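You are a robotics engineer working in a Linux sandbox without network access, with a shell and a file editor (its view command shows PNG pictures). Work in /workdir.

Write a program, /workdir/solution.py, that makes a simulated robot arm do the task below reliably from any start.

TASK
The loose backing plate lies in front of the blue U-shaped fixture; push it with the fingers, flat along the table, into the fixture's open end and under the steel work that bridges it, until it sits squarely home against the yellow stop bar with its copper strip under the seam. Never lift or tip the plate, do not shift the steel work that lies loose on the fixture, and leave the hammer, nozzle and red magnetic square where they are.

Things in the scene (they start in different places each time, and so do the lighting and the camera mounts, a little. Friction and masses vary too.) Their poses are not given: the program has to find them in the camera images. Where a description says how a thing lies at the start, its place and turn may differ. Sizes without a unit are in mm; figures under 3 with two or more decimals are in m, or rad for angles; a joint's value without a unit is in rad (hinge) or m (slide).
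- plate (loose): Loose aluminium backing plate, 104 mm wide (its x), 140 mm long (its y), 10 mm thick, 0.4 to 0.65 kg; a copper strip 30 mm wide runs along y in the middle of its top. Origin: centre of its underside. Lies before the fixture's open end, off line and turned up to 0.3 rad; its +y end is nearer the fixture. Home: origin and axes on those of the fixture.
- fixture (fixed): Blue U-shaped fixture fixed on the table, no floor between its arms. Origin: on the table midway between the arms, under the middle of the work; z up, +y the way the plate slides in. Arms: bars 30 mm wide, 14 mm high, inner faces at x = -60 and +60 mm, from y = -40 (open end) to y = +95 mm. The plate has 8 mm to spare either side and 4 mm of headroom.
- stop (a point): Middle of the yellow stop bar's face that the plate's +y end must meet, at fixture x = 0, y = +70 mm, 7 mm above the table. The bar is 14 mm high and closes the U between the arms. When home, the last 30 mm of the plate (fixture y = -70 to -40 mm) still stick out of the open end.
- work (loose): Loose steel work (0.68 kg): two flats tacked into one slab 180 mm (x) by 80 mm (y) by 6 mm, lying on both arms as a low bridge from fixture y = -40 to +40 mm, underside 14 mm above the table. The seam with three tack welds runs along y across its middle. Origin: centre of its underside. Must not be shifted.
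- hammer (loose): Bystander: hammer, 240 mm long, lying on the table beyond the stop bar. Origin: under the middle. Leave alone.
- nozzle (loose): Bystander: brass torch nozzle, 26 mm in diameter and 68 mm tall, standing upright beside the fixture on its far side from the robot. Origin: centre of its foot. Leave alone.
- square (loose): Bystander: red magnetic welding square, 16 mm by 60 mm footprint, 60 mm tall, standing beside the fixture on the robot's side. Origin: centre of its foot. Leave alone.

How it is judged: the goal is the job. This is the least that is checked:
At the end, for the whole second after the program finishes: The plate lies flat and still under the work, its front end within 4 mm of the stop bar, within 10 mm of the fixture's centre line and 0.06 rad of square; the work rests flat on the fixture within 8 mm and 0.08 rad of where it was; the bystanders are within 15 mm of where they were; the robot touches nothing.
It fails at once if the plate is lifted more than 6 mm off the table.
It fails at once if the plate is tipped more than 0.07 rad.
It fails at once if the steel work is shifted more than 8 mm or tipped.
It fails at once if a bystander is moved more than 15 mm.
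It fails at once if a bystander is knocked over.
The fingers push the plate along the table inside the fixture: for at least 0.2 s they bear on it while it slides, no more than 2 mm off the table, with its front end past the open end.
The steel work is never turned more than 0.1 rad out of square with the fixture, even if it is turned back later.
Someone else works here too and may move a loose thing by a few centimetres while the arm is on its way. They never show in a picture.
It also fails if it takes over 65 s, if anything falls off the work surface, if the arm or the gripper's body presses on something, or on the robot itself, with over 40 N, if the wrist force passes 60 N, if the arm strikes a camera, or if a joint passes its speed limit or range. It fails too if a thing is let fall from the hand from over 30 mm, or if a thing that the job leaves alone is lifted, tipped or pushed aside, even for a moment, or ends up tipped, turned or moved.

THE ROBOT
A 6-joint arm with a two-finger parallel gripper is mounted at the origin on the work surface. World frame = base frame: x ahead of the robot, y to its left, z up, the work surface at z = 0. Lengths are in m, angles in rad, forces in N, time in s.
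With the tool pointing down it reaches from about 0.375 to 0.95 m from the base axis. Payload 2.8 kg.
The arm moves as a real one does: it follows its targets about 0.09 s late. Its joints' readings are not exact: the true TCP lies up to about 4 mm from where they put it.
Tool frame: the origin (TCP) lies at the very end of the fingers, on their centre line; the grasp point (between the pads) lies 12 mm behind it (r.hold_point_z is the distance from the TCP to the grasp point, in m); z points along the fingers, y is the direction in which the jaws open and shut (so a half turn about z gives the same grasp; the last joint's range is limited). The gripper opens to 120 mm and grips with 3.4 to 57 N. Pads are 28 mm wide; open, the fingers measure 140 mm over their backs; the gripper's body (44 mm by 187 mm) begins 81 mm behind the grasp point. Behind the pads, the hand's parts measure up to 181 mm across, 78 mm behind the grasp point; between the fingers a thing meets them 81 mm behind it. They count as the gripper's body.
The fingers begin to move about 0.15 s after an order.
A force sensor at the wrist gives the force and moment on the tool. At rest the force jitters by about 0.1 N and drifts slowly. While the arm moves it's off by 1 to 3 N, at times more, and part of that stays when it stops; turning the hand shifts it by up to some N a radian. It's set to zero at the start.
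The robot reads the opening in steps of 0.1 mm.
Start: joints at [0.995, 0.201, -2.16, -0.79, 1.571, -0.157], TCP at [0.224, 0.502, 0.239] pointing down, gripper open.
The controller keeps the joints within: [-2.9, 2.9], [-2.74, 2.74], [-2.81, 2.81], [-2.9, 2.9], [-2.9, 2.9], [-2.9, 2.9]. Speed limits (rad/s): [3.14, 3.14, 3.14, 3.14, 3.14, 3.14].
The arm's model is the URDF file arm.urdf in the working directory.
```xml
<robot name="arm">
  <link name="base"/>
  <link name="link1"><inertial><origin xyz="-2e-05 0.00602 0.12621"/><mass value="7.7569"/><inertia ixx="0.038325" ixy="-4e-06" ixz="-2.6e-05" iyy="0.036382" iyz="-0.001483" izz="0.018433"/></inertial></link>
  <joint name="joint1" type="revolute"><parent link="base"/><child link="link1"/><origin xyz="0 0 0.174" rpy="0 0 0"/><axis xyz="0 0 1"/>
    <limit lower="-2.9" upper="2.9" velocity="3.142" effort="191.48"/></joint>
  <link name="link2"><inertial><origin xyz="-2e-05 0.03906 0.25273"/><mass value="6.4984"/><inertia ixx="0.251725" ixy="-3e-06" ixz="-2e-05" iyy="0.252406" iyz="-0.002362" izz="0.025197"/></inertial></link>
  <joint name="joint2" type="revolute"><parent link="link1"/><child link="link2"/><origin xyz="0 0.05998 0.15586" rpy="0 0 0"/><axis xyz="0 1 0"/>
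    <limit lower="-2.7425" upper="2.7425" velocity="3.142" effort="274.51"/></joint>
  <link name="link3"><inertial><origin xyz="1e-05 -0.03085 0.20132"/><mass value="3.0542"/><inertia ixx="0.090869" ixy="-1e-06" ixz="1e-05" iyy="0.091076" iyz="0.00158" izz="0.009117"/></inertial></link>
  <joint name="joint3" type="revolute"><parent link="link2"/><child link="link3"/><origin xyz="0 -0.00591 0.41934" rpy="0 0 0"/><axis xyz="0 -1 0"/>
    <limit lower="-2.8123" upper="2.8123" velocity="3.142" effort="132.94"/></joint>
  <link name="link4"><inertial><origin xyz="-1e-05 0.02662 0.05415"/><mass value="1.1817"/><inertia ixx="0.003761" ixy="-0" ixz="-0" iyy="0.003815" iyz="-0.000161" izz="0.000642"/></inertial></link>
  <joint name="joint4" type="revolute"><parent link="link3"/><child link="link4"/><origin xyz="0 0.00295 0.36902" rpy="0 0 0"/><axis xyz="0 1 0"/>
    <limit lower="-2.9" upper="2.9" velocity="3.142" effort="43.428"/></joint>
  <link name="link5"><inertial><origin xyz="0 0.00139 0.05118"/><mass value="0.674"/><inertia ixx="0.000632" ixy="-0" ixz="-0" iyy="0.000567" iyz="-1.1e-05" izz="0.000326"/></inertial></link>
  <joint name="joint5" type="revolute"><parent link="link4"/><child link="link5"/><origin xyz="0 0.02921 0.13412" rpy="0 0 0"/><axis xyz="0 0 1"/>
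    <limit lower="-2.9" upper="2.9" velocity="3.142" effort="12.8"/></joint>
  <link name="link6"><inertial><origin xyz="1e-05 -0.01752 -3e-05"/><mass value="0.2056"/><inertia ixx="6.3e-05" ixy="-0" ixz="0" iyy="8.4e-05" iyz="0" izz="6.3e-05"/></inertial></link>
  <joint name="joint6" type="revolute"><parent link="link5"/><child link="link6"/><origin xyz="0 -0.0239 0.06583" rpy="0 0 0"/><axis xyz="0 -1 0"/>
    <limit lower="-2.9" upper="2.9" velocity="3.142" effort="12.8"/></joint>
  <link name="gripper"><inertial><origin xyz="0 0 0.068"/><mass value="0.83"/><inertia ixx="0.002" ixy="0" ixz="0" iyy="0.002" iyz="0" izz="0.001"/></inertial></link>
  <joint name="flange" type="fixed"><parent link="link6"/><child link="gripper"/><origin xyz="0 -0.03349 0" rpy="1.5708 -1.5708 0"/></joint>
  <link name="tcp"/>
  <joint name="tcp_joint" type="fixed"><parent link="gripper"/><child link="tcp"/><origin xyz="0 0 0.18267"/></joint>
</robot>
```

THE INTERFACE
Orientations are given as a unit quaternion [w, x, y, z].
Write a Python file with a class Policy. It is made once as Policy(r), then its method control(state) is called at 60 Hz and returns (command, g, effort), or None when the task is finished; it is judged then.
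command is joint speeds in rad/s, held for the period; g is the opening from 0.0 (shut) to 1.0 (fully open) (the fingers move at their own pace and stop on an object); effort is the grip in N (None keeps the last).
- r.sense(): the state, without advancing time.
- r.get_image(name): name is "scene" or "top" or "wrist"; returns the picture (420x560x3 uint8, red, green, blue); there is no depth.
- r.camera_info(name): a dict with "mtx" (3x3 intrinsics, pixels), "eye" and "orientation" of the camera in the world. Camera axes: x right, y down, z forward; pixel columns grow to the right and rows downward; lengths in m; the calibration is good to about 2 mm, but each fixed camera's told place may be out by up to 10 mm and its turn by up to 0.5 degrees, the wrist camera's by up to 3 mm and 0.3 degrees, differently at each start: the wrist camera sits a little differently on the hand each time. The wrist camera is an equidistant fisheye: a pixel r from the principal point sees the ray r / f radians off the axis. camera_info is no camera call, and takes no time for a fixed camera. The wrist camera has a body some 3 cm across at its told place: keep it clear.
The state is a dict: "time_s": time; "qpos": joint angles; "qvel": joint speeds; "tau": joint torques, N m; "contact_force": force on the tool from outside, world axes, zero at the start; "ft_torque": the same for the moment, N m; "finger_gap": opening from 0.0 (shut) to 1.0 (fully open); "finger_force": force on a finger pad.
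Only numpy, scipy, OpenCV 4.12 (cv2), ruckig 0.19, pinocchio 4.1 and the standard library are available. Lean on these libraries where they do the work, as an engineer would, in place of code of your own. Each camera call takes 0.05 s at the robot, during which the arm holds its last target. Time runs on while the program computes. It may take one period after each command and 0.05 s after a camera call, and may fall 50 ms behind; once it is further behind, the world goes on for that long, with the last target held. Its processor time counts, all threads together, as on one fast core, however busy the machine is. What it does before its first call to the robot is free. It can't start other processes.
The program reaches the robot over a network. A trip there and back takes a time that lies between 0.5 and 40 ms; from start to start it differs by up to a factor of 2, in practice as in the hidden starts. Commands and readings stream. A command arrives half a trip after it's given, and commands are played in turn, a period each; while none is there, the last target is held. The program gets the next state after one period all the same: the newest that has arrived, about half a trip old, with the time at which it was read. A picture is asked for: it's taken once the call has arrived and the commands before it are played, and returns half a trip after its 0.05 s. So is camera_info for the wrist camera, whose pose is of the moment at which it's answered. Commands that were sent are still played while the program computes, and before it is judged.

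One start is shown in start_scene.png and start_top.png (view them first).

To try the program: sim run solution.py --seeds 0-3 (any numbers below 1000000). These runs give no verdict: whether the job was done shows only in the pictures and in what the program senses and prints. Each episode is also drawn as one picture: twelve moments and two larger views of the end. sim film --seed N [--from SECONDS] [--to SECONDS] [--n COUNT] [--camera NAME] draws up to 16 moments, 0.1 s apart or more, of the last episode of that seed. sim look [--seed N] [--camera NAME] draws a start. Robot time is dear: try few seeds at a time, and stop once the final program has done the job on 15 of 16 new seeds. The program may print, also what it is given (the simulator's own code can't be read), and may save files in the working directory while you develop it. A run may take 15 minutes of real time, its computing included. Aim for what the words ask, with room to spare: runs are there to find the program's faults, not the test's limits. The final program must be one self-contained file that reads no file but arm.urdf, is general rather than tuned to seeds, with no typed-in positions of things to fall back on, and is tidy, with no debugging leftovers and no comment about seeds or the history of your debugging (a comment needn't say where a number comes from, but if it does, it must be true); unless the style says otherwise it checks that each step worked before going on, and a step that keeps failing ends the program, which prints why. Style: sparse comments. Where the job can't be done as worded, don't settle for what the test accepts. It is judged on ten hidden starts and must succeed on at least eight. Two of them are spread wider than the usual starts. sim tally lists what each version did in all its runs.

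View /workdir/start_scene.png

View /workdir/start_top.png

```bash
cd /workdir; ls -la; sim --help; sim run --help; sim look --help; sim film --help; nproc; python3 -V
```

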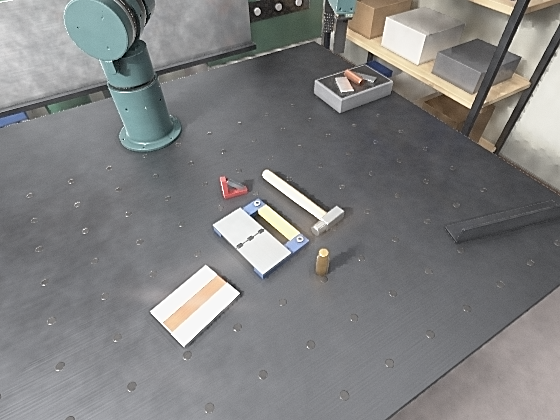

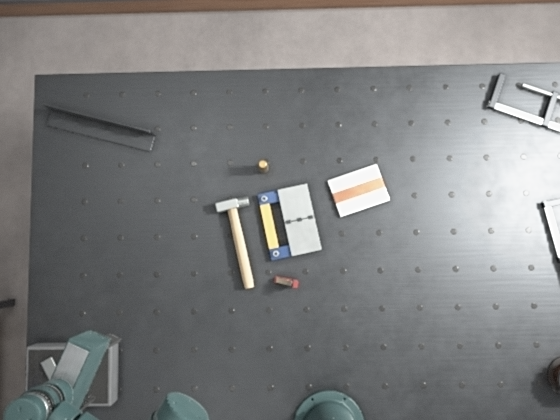

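```text
total 620
drwxr-xr-x  3 agent agent   4096 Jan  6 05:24 .
drwxr-xr-x 23 root  root    4096 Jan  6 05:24 ..
-rw-r--r--  1 agent agent   3051 Jan  1  1970 arm.urdf
drwxr-xr-x  2 agent agent   4096 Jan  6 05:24 pics
-rw-r--r--  1 agent agent 338597 Jan  1  1970 start_scene.png
-rw-r--r--  1 agent agent 276665 Jan  1  1970 start_top.png
usage: sim [-h] {run,look,film,tally} ...

positional arguments:
  {run,look,film,tally}

options:
  -h, --help            show this help message and exit
usage: sim run [-h] [--seeds SEEDS] [--film] program

positional arguments:
  program

options:
  -h, --help     show this help message and exit
  --seeds SEEDS
  --film
usage: sim look [-h] [--seed SEED] [--camera CAMERA]

options:
  -h, --help       show this help message and exit
  --seed SEED
  --camera CAMERA
usage: sim film [-h] [--seed SEED] [--from START] [--to STOP] [--n N]
                [--camera CAMERA]

options:
  -h, --help       show this help message and exit
  --seed SEED
  --from START
  --to STOP
  --n N
  --camera CAMERA
4
Python 3.13.15
```

```bash
cd /workdir; cat arm.urdf | head -5; for s in 1 2 3 4 5 6; do sim look --seed $s --camera top; done; sim look --seed 1 --camera wrist; ls pics
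cat > probe.py <<'E'
import numpy as np, cv2
class Policy:
    def __init__(s,r):
        s.r=r
    def control(s,st):
        print(st)
        for n in ("scene","top","wrist"):
            print(n,s.r.camera_info(n))
        print(s.r.hold_point_z, dir(s.r))
        return None
E
sim run probe.py --seeds 1
```

```text
<robot name="arm">
  <link name="base"/>
  <link name="link1"><inertial><origin xyz="-2e-05 0.00602 0.12621"/><mass value="7.7569"/><inertia ixx="0.038325" ixy="-4e-06" ixz="-2.6e-05" iyy="0.036382" iyz="-0.001483" izz="0.018433"/></inertial></link>
  <joint name="joint1" type="revolute"><parent link="base"/><child link="link1"/><origin xyz="0 0 0.174" rpy="0 0 0"/><axis xyz="0 0 1"/>
    <limit lower="-2.9" upper="2.9" velocity="3.142" effort="191.48"/></joint>
picture: /workdir/pics/look_1.png
picture: /workdir/pics/look_2.png
picture: /workdir/pics/look_3.png
picture: /workdir/pics/look_4.png
picture: /workdir/pics/look_5.png
picture: /workdir/pics/look_6.png
picture: /workdir/pics/look_7.png
look_1.png
look_2.png
look_3.png
look_4.png
look_5.png
look_6.png
look_7.png
seed 1: ran (1.34 s)
  peaks (forces smoothed over 0.04 s; joint_speed as a share of its limit): {'wrist_N': 0.26, 'joint_speed': 0.0}
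  printed:
    {'time_s': 0.0, 'qpos': array([ 0.99458389,  0.20096006, -2.16698391, -0.78568794,  1.57078748,
           -0.15739201]), 'qvel': array([-0.00096762,  0.00103213, -0.00301343,  0.0009157 ,  0.00236108,
            0.00214688]), 'tau': array([-1.80363248e-02, -4.13126063e+01,  1.53206283e+01, -3.85441563e+00,
            5.40089586e-02,  5.48991377e-02]), 'contact_force': array([0., 0., 0.]), 'ft_torque': array([0.01171942, 0.00781249, 0.00441601]), 'finger_force': 0.0, 'finger_gap': 0.9998667554963356}
    scene {'mtx': array([[352.65794017,   0.        , 285.40302748],
           [  0.        , 352.65794017, 214.30277156],
           [  0.        ,   0.        ,   1.        ]]), 'eye': array([ 1.00300127, -0.12621275,  0.62492098]), 'orientation': array([-0.31329264,  0.80904857,  0.46560041, -0.17465505])}
    top {'mtx': array([[436.61284641,   0.        , 272.88563346],
           [  0.        , 436.61284641, 210.12447822],
           [  0.        ,   0.        ,   1.        ]]), 'eye': array([0.43419669, 0.14172394, 1.19855277]), 'orientation': array([ 0.03569288, -0.69910015,  0.71338694, -0.03262016])}
    wrist {'mtx': array([[325.1922621 ,   0.        , 276.87270788],
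           [  0.        , 325.1922621 , 210.98584201],
           [  0.        ,   0.        ,   1.        ]]), 'eye': array([0.24112604, 0.57545651, 0.39761314]), 'orientation': array([ 0.13870679,  0.96810088, -0.20641692, -0.03054764])}
    0.0115 ['PlanningError', '__class__', '__delattr__', '__dict__', '__dir__', '__doc__', '__eq__', '__format__', '__ge__', '__getattribute__', '__getstate__', '__gt__', '__hash__', '__init__', '__init_subclass__', '__le__', '__lt__', '__module__', '__ne__', '__new__', '__reduce__', '__reduce_ex__', '__repr__', '__setattr__', '__sizeof__', '__str__', '__subclasshook__', '__weakref__', 'camera_info', 'get_image', 'hold_point_z', 'sense']
1 run
```

```bash
cd /workdir; python3 -c "
import cv2,numpy as np
I=[cv2.imread(f'pics/look_{i}.png') for i in range(1,8)]
print([i.shape for i in I])
I=[cv2.resize(i,(560,420)) for i in I]
cv2.imwrite('m.png',np.vstack([np.hstack(I[:3]),np.hstack(I[3:6])]))"; ls pics
```

View /workdir/m.png

View /workdir/pics/look_7.png

```text
[(420, 560, 3), (420, 560, 3), (420, 560, 3), (420, 560, 3), (420, 560, 3), (420, 560, 3), (420, 560, 3)]
look_1.png
look_2.png
look_3.png
look_4.png
look_5.png
look_6.png
look_7.png
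```

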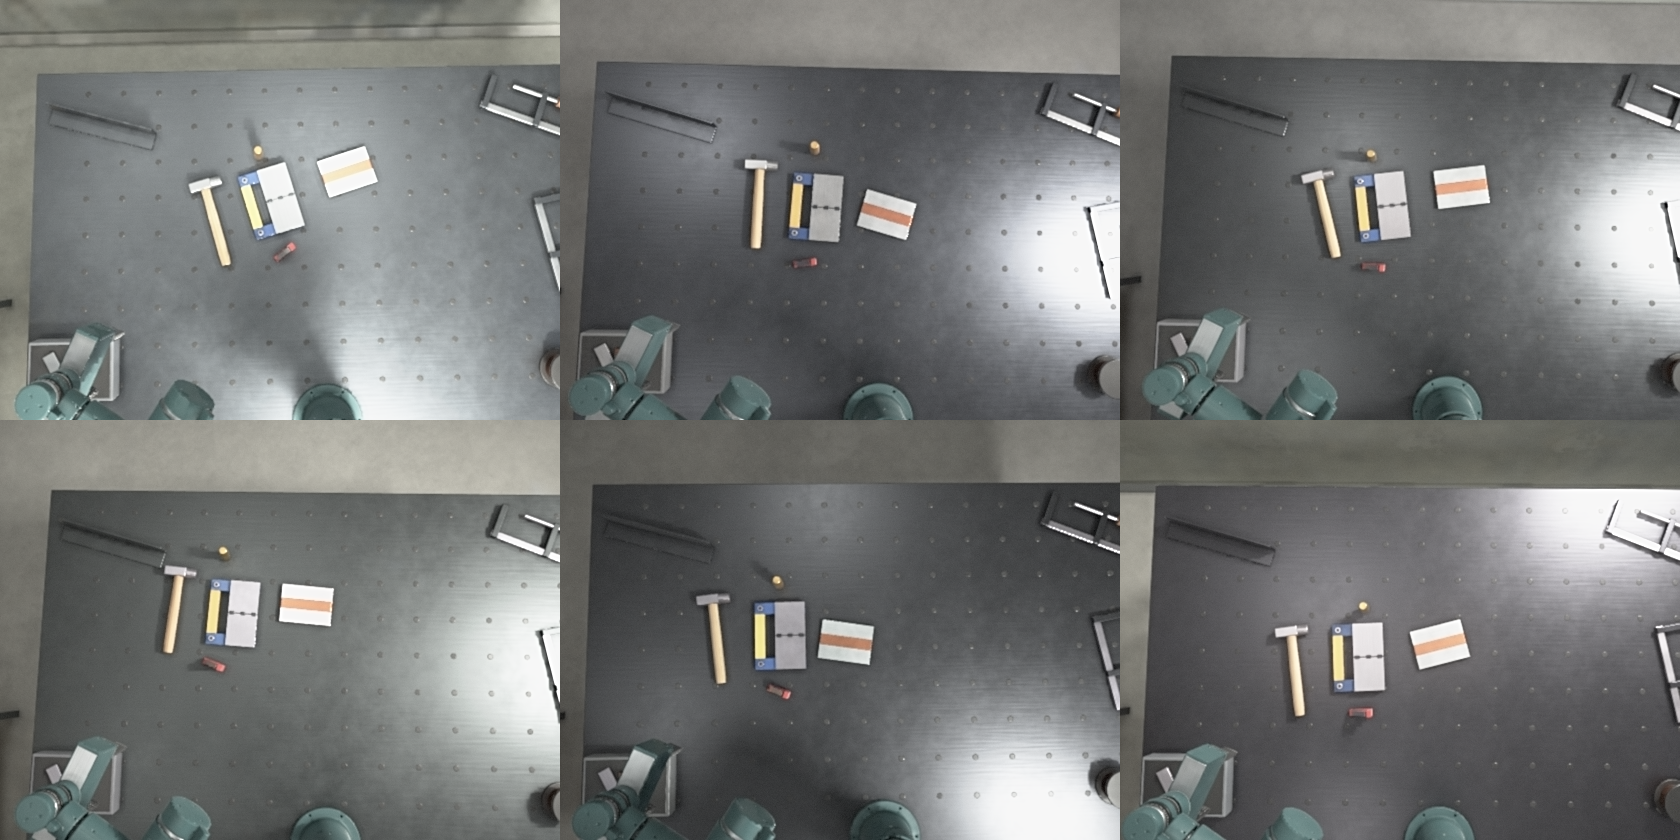

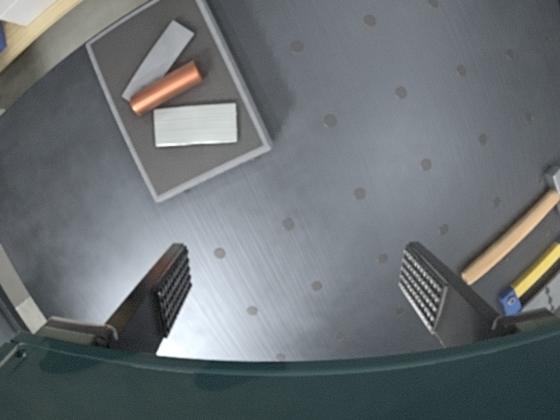

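```bash
cd /workdir; mkdir -p data; cat > probe.py <<'E'
import numpy as np, cv2, pickle, time, os
import pinocchio as pin
from ruckig import InputParameter, Ruckig, Trajectory
from scipy.spatial.transform import Rotation
DT=1/60
def tool_rot(yaw):
    c,s=np.cos(yaw),np.sin(yaw)
    return np.array([[c,s,0],[s,-c,0],[0,0,-1.]])
class Policy:
    def __init__(s,r):
        s.r=r; s.m=pin.buildModelFromUrdf('arm.urdf'); s.d=s.m.createData(); s.f=s.m.getFrameId('tcp')
        s.g=1.0; s.gen=s.run(); s.pics=[]; s.log=[]
    def fk(s,q):
        pin.framesForwardKinematics(s.m,s.d,q); return s.d.oMf[s.f].copy()
    def ik(s,p,q):
        R=tool_rot(p[3])
        for _ in range(4):
            T=s.fk(q); e=np.r_[p[:3]-T.translation,pin.log3(R@T.rotation.T)]
            q=q+np.linalg.solve(pin.computeFrameJacobian(s.m,s.d,q,s.f,pin.LOCAL_WORLD_ALIGNED),e)
        return q
    def step(s,p):
        q=s.ik(p,s.q); v=np.clip((q-s.q)/DT,-2,2); s.q=s.q+v*DT; s.p=np.array(p)
        yield v
    def move(s,p,v=0.4):
        i=InputParameter(4); i.current_position=list(s.p); i.target_position=list(p)
        i.max_velocity=[v,v,v,1.5]; i.max_acceleration=[1,1,1,4]; i.max_jerk=[6,6,6,25]
        t=Trajectory(4); Ruckig(4).calculate(i,t)
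        for k in np.arange(DT,t.duration+DT,DT):
            yield from s.step(np.array(t.at_time(min(k,t.duration))[0]))
    def wait(s,t):
        for _ in range(int(t/DT)): yield from s.step(s.p)
    def snap(s,n):
        im=s.r.get_image(n); c=s.r.camera_info(n); s.pics.append((n,im,c,s.st['qpos'],s.p.copy()))
        if n=='wrist':
            T=s.fk(s.st['qpos']); R=Rotation.from_quat(np.roll(c['orientation'],-1)).as_matrix()
            print(round(s.st['time_s'],2),'cam in tool',(T.rotation.T@(c['eye']-T.translation)).round(4),Rotation.from_matrix(T.rotation.T@R).as_rotvec().round(4),'dq',(s.st['qpos']-s.q).round(4),'dp',(T.translation-s.p[:3]).round(4),s.st['contact_force'].round(1))
    def run(s):
        s.q=s.st['qpos'].copy(); T=s.fk(s.q); s.p=np.r_[T.translation,np.arctan2(T.rotation[1,0],T.rotation[0,0])]
        print(s.p,T.rotation.round(3))
        y0=0 if abs(s.p[3]-1.35)<1 else -np.pi
        s.snap('top'); s.snap('scene'); s.snap('wrist')
        s.g=.6
        yield from s.move([.56,-.08,.2,y0+np.pi/2]); yield from s.wait(.4); s.snap('wrist'); print(s.q)
        yield from s.move([.54,-.03,.14,y0]); yield from s.wait(.4); s.snap('wrist'); print(s.q)
        yield from s.move([.6,-.2,.09,y0+np.pi/2]); yield from s.wait(.4); s.snap('wrist')
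        yield from s.move([.6,-.26,.03,y0+np.pi/2]); yield from s.wait(.4); s.snap('wrist'); s.snap('scene')
        yield from s.move([.6,-.26,.008,y0+np.pi/2]); yield from s.wait(.3)
        f0=s.st['contact_force'].copy()
        while s.st['contact_force'][2]-f0[2]<4 and s.p[2]>-.008:
            yield from s.step(s.p-[0,0,.008*DT,0])
        yield from s.wait(.4); s.snap('wrist')
        yield from s.move(s.p+[0,0,.01,0]); yield from s.wait(.3)
        pickle.dump((s.pics,s.log),open('data/p%d.pk'%len(os.listdir('data')),'wb'))
    def control(s,st):
        s.st=st
        v=next(s.gen,None)
        s.log.append(np.r_[st['time_s'],s.p,s.fk(st['qpos']).translation,st['contact_force']])
        return None if v is None else (v,s.g,None)
E
sim run probe.py --seeds 1-2; ls data
```

```text
seed 1: ran (13.4 s)
  peaks (forces smoothed over 0.04 s; joint_speed as a share of its limit): {'wrist_N': 15.75, 'joint_speed': 0.54}
  printed:
    [0.22122975 0.49873525 0.23444106 1.1519824 ] [[ 0.407  0.914 -0.006]
     [ 0.914 -0.407 -0.01 ]
     [-0.011 -0.002 -1.   ]]
    0.0 cam in tool [ 0.0764 -0.0133 -0.1641] [-0.2145 -0.215   1.5616] dq [0. 0. 0. 0. 0. 0.] dp [0. 0. 0.] [0. 0. 0.]
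    2.7 cam in tool [ 0.076  -0.013  -0.1638] [-0.2141 -0.2154  1.562 ] dq [ 0.0009 -0.0019  0.0049 -0.0054 -0.      0.0001] dp [ 0.004  -0.0007  0.0043] [0.  0.4 0.2]
    [-0.2949283   0.3134344  -2.1558257  -0.8984673   1.57079739 -1.8657283 ]
    4.82 cam in tool [ 0.0761 -0.0138 -0.1639] [-0.2147 -0.2152  1.5611] dq [-0.0011 -0.      0.0081 -0.0033  0.     -0.0004] dp [ 0.0052 -0.0017  0.0036] [-0.3  0.3  0.1]
    [-0.21562081  0.42449397 -2.26485851 -1.11855694  1.57079274 -0.21562448]
    6.93 cam in tool [ 0.0757 -0.0132 -0.1641] [-0.2145 -0.2153  1.5623] dq [ 0.0014  0.0009  0.0051 -0.0064 -0.      0.0005] dp [ 0.004  -0.001   0.0026] [0.  0.5 0.1]
    8.17 cam in tool [ 0.0763 -0.0133 -0.1641] [-0.2148 -0.2151  1.5617] dq [-0.0003 -0.0006  0.0067 -0.0039 -0.     -0.0001] dp [ 0.0042 -0.0027  0.0035] [0.2 0.2 0.2]
    11.24 cam in tool [ 0.0763 -0.0133 -0.164 ] [-0.2146 -0.2152  1.5617] dq [ 0.     -0.0023  0.0055 -0.0049 -0.0006  0.0006] dp [ 0.0044 -0.0028  0.0043] [-6.9  5.  13.1]
seed 2: ran (13.3 s)
  peaks (forces smoothed over 0.04 s; joint_speed as a share of its limit): {'wrist_N': 15.76, 'joint_speed': 0.54}
  printed:
    [0.22122383 0.49873888 0.2344425  1.15199054] [[ 0.407  0.914 -0.006]
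     [ 0.914 -0.407 -0.01 ]
     [-0.011 -0.002 -1.   ]]
    0.0 cam in tool [ 0.0764 -0.0133 -0.1641] [-0.2144 -0.2149  1.5617] dq [0. 0. 0. 0. 0. 0.] dp [0. 0. 0.] [0. 0. 0.]
    2.69 cam in tool [ 0.076  -0.0131 -0.1638] [-0.2142 -0.2155  1.562 ] dq [ 0.0009 -0.0019  0.005  -0.0054  0.      0.0001] dp [ 0.0041 -0.0007  0.0043] [-0.   0.1  0.2]
    [-0.2949283   0.3134344  -2.1558257  -0.8984673   1.57079739 -1.8657283 ]
    4.79 cam in tool [ 0.0761 -0.0137 -0.1639] [-0.2147 -0.2152  1.5612] dq [-0.0011 -0.0001  0.008  -0.0034  0.     -0.0004] dp [ 0.0052 -0.0017  0.0036] [0.1 0.  0.2]
    [-0.21562081  0.42449397 -2.26485851 -1.11855694  1.57079274 -0.21562448]
    6.89 cam in tool [ 0.0758 -0.0132 -0.1641] [-0.2145 -0.2153  1.5622] dq [ 0.0013  0.001   0.0052 -0.0063 -0.      0.0004] dp [ 0.004  -0.0011  0.0026] [0.4 0.  0.5]
    8.12 cam in tool [ 0.0763 -0.0133 -0.1641] [-0.215  -0.2151  1.5617] dq [-0.0003 -0.0006  0.0067 -0.0039 -0.     -0.    ] dp [ 0.0042 -0.0027  0.0035] [0.  0.2 0.3]
    11.17 cam in tool [ 0.0763 -0.0133 -0.164 ] [-0.2146 -0.2152  1.5617] dq [-0.     -0.0024  0.0055 -0.0049 -0.0006  0.0006] dp [ 0.0044 -0.0028  0.0043] [-7.1  4.5 13.2]
seed 1 drawn, picture: /workdir/pics/film_3_1.png
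seed 2 drawn, picture: /workdir/pics/film_3_2.png
2 run
p0.pk
p1.pk
```

```bash
cd /workdir; python3 -c "
import cv2,numpy as np,pickle
np.set_printoptions(precision=4,suppress=True,linewidth=200)
R=[]
for k in (0,1):
    P,L=pickle.load(open(f'data/p{k}.pk','rb'))
    I=[p[1][...,::-1] for p in P]
    R+=[np.hstack(I[3:6]),np.hstack(I[6:9])]
cv2.imwrite('m.png',np.vstack(R))
L=np.array(L); print(L[L[:,0]>10.2][::3,[0,3,5,6,7,8,9,10]])
L2=L[(L[:,0]>0)&(L[:,0]<9)][::10]; print(np.c_[L2[:,0],L2[:,5:8]-L2[:,1:4],L2[:,8:]])
"
```

View /workdir/m.png

```text
[[10.2083 -0.0003  0.6043 -0.2627  0.0041  0.2655  0.2462  0.4766]
 [10.2583 -0.0007  0.6043 -0.2627  0.0037  0.3579  0.2728  0.3303]
 [10.3083 -0.0011  0.6043 -0.2627  0.0033  0.3327  0.1583  0.2212]
 [10.3583 -0.0015  0.6043 -0.2627  0.0029  0.2832  0.2416  0.3162]
 [10.4083 -0.0019  0.6043 -0.2627  0.0025  0.2278  0.2702  0.3228]
 [10.4583 -0.0023  0.6043 -0.2627  0.0021  0.2492  0.3291  0.3696]
 [10.5083 -0.0027  0.6043 -0.2627  0.0017  0.4916  0.2365  0.3416]
 [10.5583 -0.0031  0.6043 -0.2627  0.0013  0.2392  0.2252  0.1062]
 [10.6083 -0.0035  0.6043 -0.2628  0.0009  0.4132  0.3728  0.1538]
 [10.6583 -0.0039  0.6043 -0.2627  0.0004  0.1849  0.336   0.3514]
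 [10.7083 -0.0043  0.6043 -0.2628  0.0001  0.3049  0.2589  0.3361]
 [10.7583 -0.0047  0.6043 -0.2627 -0.0003  0.0813  0.3352  0.0894]
 [10.8083 -0.0051  0.6043 -0.2627 -0.0007  0.0811  0.3199  0.2155]
 [10.8583 -0.0052  0.6043 -0.2628 -0.0009 -1.6192  1.604   3.4459]
 [10.9083 -0.0052  0.6044 -0.2628 -0.0009 -4.1677  3.1226  8.4991]
 [10.9583 -0.0052  0.6044 -0.2628 -0.0009 -6.2202  4.6914 12.5649]
 [11.0083 -0.0052  0.6044 -0.2628 -0.0009 -7.1275  4.9543 13.7257]
 [11.0583 -0.0052  0.6044 -0.2628 -0.0009 -7.0023  4.9819 13.6449]
 [11.1083 -0.0052  0.6044 -0.2628 -0.0009 -6.803   4.9965 13.3633]
 [11.1583 -0.0052  0.6044 -0.2628 -0.0009 -6.7232  4.8893 12.9739]
 [11.2083 -0.0052  0.6044 -0.2628 -0.0009 -6.8271  4.8546 13.3297]
 [11.3917 -0.0052  0.6044 -0.2628 -0.0009 -6.7117  4.8894 13.2248]
 [11.4417 -0.0046  0.6044 -0.2628 -0.0009 -6.784   4.7622 13.2827]
 [11.4917 -0.003   0.6044 -0.2628 -0.0009 -6.8291  4.8584 13.1742]
 [11.5417 -0.0005  0.6044 -0.2628 -0.0009 -6.9239  4.9466 13.2629]
 [11.5917  0.0021  0.6044 -0.2628 -0.0009 -6.8985  4.7452 13.269 ]
 [11.6417  0.004   0.6044 -0.2628 -0.0009 -4.0776  2.8804  6.9313]
 [11.6917  0.0047  0.6047 -0.2631 -0.0001  0.1589  0.1064 -0.9251]
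 [11.7417  0.0048  0.6054 -0.2635  0.0026  0.0895 -0.0649  0.1056]
 [11.7917  0.0048  0.6066 -0.264   0.0057  0.7488  0.4081  0.7721]
 [11.8417  0.0048  0.6069 -0.2643  0.0074  0.1022 -0.1821  1.0292]
 [11.8917  0.0048  0.6068 -0.2643  0.0079  0.1687  0.1405  0.3978]
 [11.9417  0.0048  0.6065 -0.264   0.0081  0.4309  0.0425  0.434 ]
 [11.9917  0.0048  0.6058 -0.2637  0.0079  0.4585 -0.1804  0.2282]
 [12.0417  0.0048  0.6053 -0.2634  0.0078  0.3941  0.0735  0.0916]]
[[ 0.3    -0.      0.0001  0.0001 -0.125   0.0772  0.0813]
 [ 0.4667 -0.0066  0.0101  0.0051 -0.0118  0.7233  1.0389]
 [ 0.6333 -0.0252  0.0329  0.0057 -1.3429  1.3775 -0.5366]
 [ 0.8    -0.0285  0.0546  0.0057 -0.257   0.6884  0.3124]
 [ 0.9667 -0.0278  0.0605  0.006   0.8138  0.6704 -0.1569]
 [ 1.1333 -0.0271  0.0605  0.0064 -0.9558  0.5195 -0.314 ]
 [ 1.3    -0.0265  0.0602  0.0067 -0.4155  0.2538  1.5641]
 [ 1.4667 -0.026   0.0597  0.0079  0.3587  0.9315 -1.4275]
 [ 1.6333 -0.03    0.0589  0.0062 -1.0961  1.0412 -1.4644]
 [ 1.8    -0.029   0.0584  0.0071 -0.7048  1.1915  1.3436]
 [ 1.9667 -0.0274  0.045   0.0083 -0.0679  0.8184  0.4639]
 [ 2.1333 -0.0164  0.0207  0.0089 -0.4272  0.4589 -0.1891]
 [ 2.3     0.0001  0.0027  0.0072  1.269  -0.1516  0.2924]
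 [ 2.4667  0.003   0.0002  0.0048  0.1428  0.2849  0.0518]
 [ 2.6333  0.0039 -0.0004  0.0045  0.1432  0.3887  0.1786]
 [ 2.9333  0.0052 -0.0026  0.0055 -0.0358  0.3806  0.2217]
 [ 3.1     0.0075 -0.0084  0.0111  0.0618  0.2744  0.2026]
 [ 3.2667  0.0077 -0.0105  0.0113  0.1571  0.3068 -0.3643]
 [ 3.4333  0.008  -0.0106  0.0113  0.4528  0.0062  0.6843]
 [ 3.6     0.0082 -0.0106  0.0112  0.0509 -0.0515 -0.7752]
 [ 3.7667  0.0084 -0.0105  0.0111  0.1838  0.5125 -0.1499]
 [ 3.9333  0.0085 -0.0105  0.0111 -1.1284  0.1656 -1.2166]
 [ 4.1     0.0088 -0.0104  0.011  -0.5007  0.1722  0.0459]
 [ 4.2667  0.009  -0.0104  0.0109  0.2508 -0.1035  0.3383]
 [ 4.4333  0.0078 -0.0066  0.006  -0.2179  0.0793  0.0431]
 [ 4.6     0.0061 -0.0035  0.0042 -0.0934  0.0258  0.3126]
 [ 4.7667  0.0054 -0.002   0.0037 -0.2734  0.3234  0.151 ]
 [ 5.0667  0.0028  0.0012  0.0054 -0.3542 -0.0135  0.2699]
 [ 5.2333 -0.0048  0.0184  0.0062 -0.903   2.591  -0.5492]
 [ 5.4    -0.0049  0.0226  0.0058 -0.6344 -0.3272 -0.3481]
 [ 5.5667 -0.0049  0.0226  0.0056  1.3969  0.6399  0.8313]
 [ 5.7333 -0.0048  0.0226  0.0055 -0.5693  1.1057  0.0553]
 [ 5.9    -0.0042  0.0224  0.0058 -0.6958  0.612  -0.0742]
 [ 6.0667 -0.0031  0.0221  0.0066  0.4876 -0.5288  1.227 ]
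 [ 6.2333 -0.0025  0.0218  0.007  -0.3199  1.1798  0.2969]
 [ 6.4    -0.0023  0.0161  0.0068  0.232   0.9511  0.6183]
 [ 6.5667  0.0024  0.0038  0.0025  0.3703  0.1914  0.0004]
 [ 6.7333  0.004   0.0008  0.0024  0.1471 -0.0422  0.7296]
 [ 6.9     0.004  -0.0008  0.0025  0.1742  0.3599  0.0984]
 [ 7.2     0.0041  0.0014  0.0061  0.1043  0.359   0.1361]
 [ 7.3667  0.0046  0.0179  0.0243 -0.3746  1.0166  1.7663]
 [ 7.5333  0.0036  0.0202  0.0253 -0.0055  0.0786  0.0009]
 [ 7.7     0.0018  0.0039  0.0071 -0.1102 -1.0129 -0.606 ]
 [ 7.8667  0.0035 -0.0023  0.0028  0.0213  0.2353  0.1239]
 [ 8.0333  0.004  -0.0026  0.0032  0.0757  0.3329  0.0571]
 [ 8.425   0.0043 -0.0028  0.0037  0.1206  0.1097  0.2881]
 [ 8.5917  0.0049 -0.0031  0.0122  0.2708  0.2778  0.7947]
 [ 8.7583  0.0045 -0.0029  0.0137  0.6761  0.1723  0.2853]
 [ 8.925   0.0031 -0.0021  0.0025 -0.3733  0.376  -0.6946]]
```

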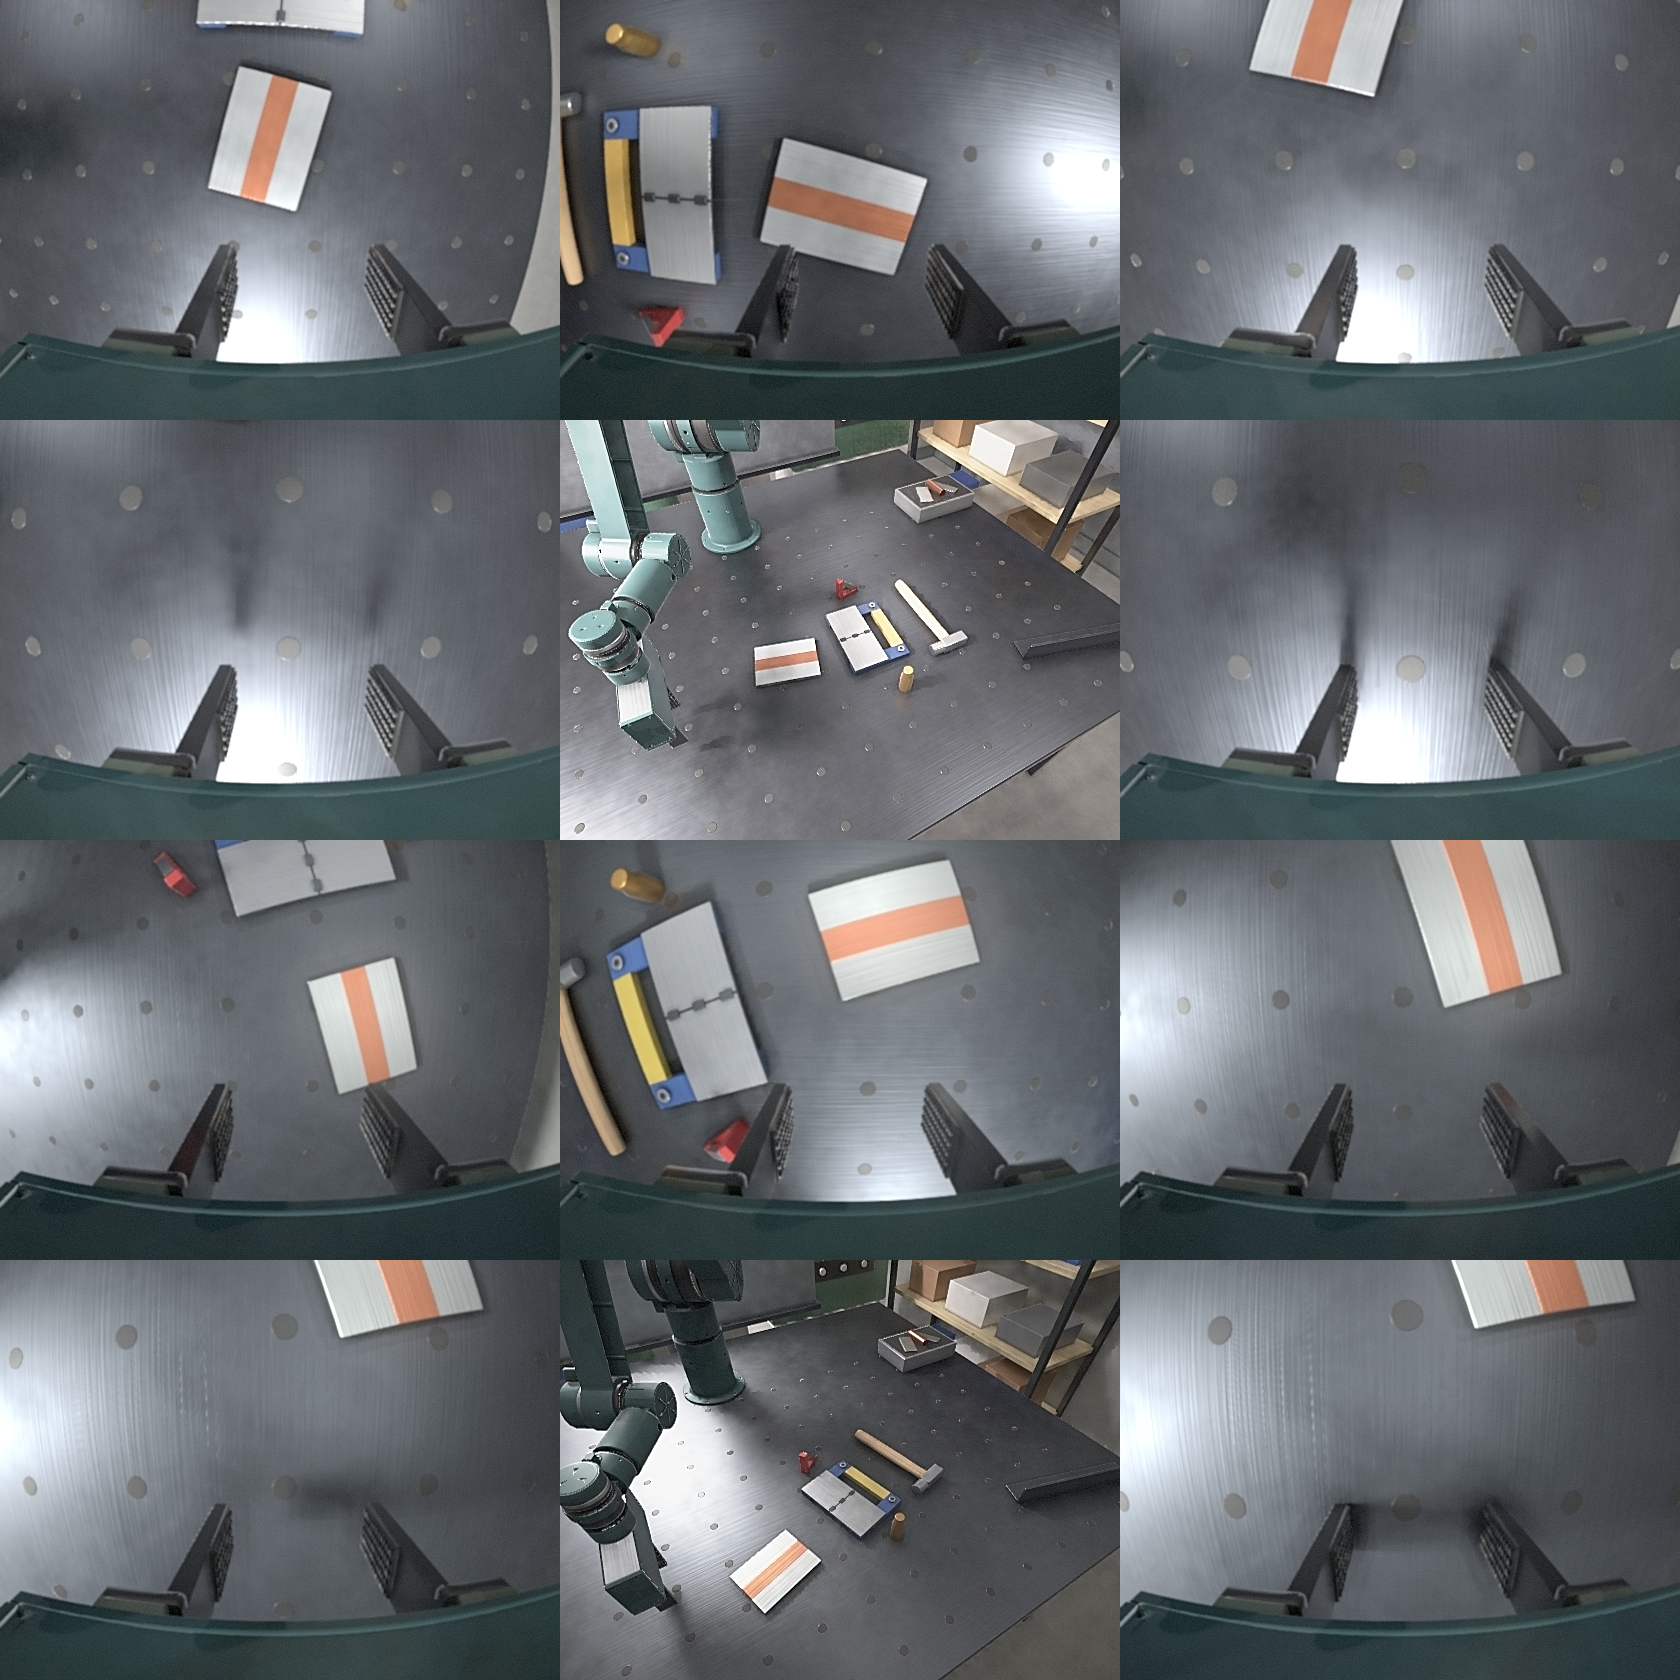

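```bash
cd /workdir; cat > rect.py <<'E'
import cv2,numpy as np,pickle
from scipy.spatial.transform import Rotation
def proj(P,c,fish):
    R=Rotation.from_quat(np.roll(c['orientation'],-1)).as_matrix(); p=(P-c['eye'])@R; K=c['mtx']
    if fish:
        r=np.hypot(p[...,0],p[...,1]); k=np.arctan2(r,p[...,2])/r
    else: k=1/p[...,2]
    return p[...,:2]*k[...,None]*K[0,0]+K[:2,2]
out=[]
for k in (0,1):
    P,L=pickle.load(open(f'data/p{k}.pk','rb'))
    L=np.array(L); print(L[np.argmax(L[:,10])][5:8])
    n,im,c,q,p=P[4]
    X,Y=np.meshgrid(.72-np.arange(700)*.0005,.3-np.arange(1000)*.0005,indexing='ij')
    uv=proj(np.stack([X,Y,X*0+.014],-1),c,True).astype('f')
    r=cv2.remap(im,uv[...,0],uv[...,1],cv2.INTER_CUBIC)[...,::-1]
    f=r.astype('f'); w=np.clip(128+400*(f[...,2]-f[...,0])/(f[...,2]+f[...,0]+40),0,255).astype('u1')
    out.append(np.hstack([r,cv2.cvtColor(w,8)]))
cv2.imwrite('m.png',np.vstack(out))
im=P[8][1][220:380,150:450,::-1]; cv2.imwrite('f.png',cv2.resize((255*(im/255)**.6).astype('u1'),None,fx=4,fy=4,interpolation=cv2.INTER_CUBIC))
E
python3 rect.py
```

View /workdir/m.png

View /workdir/f.png

```text
[ 0.60436827 -0.26280168 -0.0009427 ]
[ 0.60437429 -0.26280185 -0.00093859]
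```

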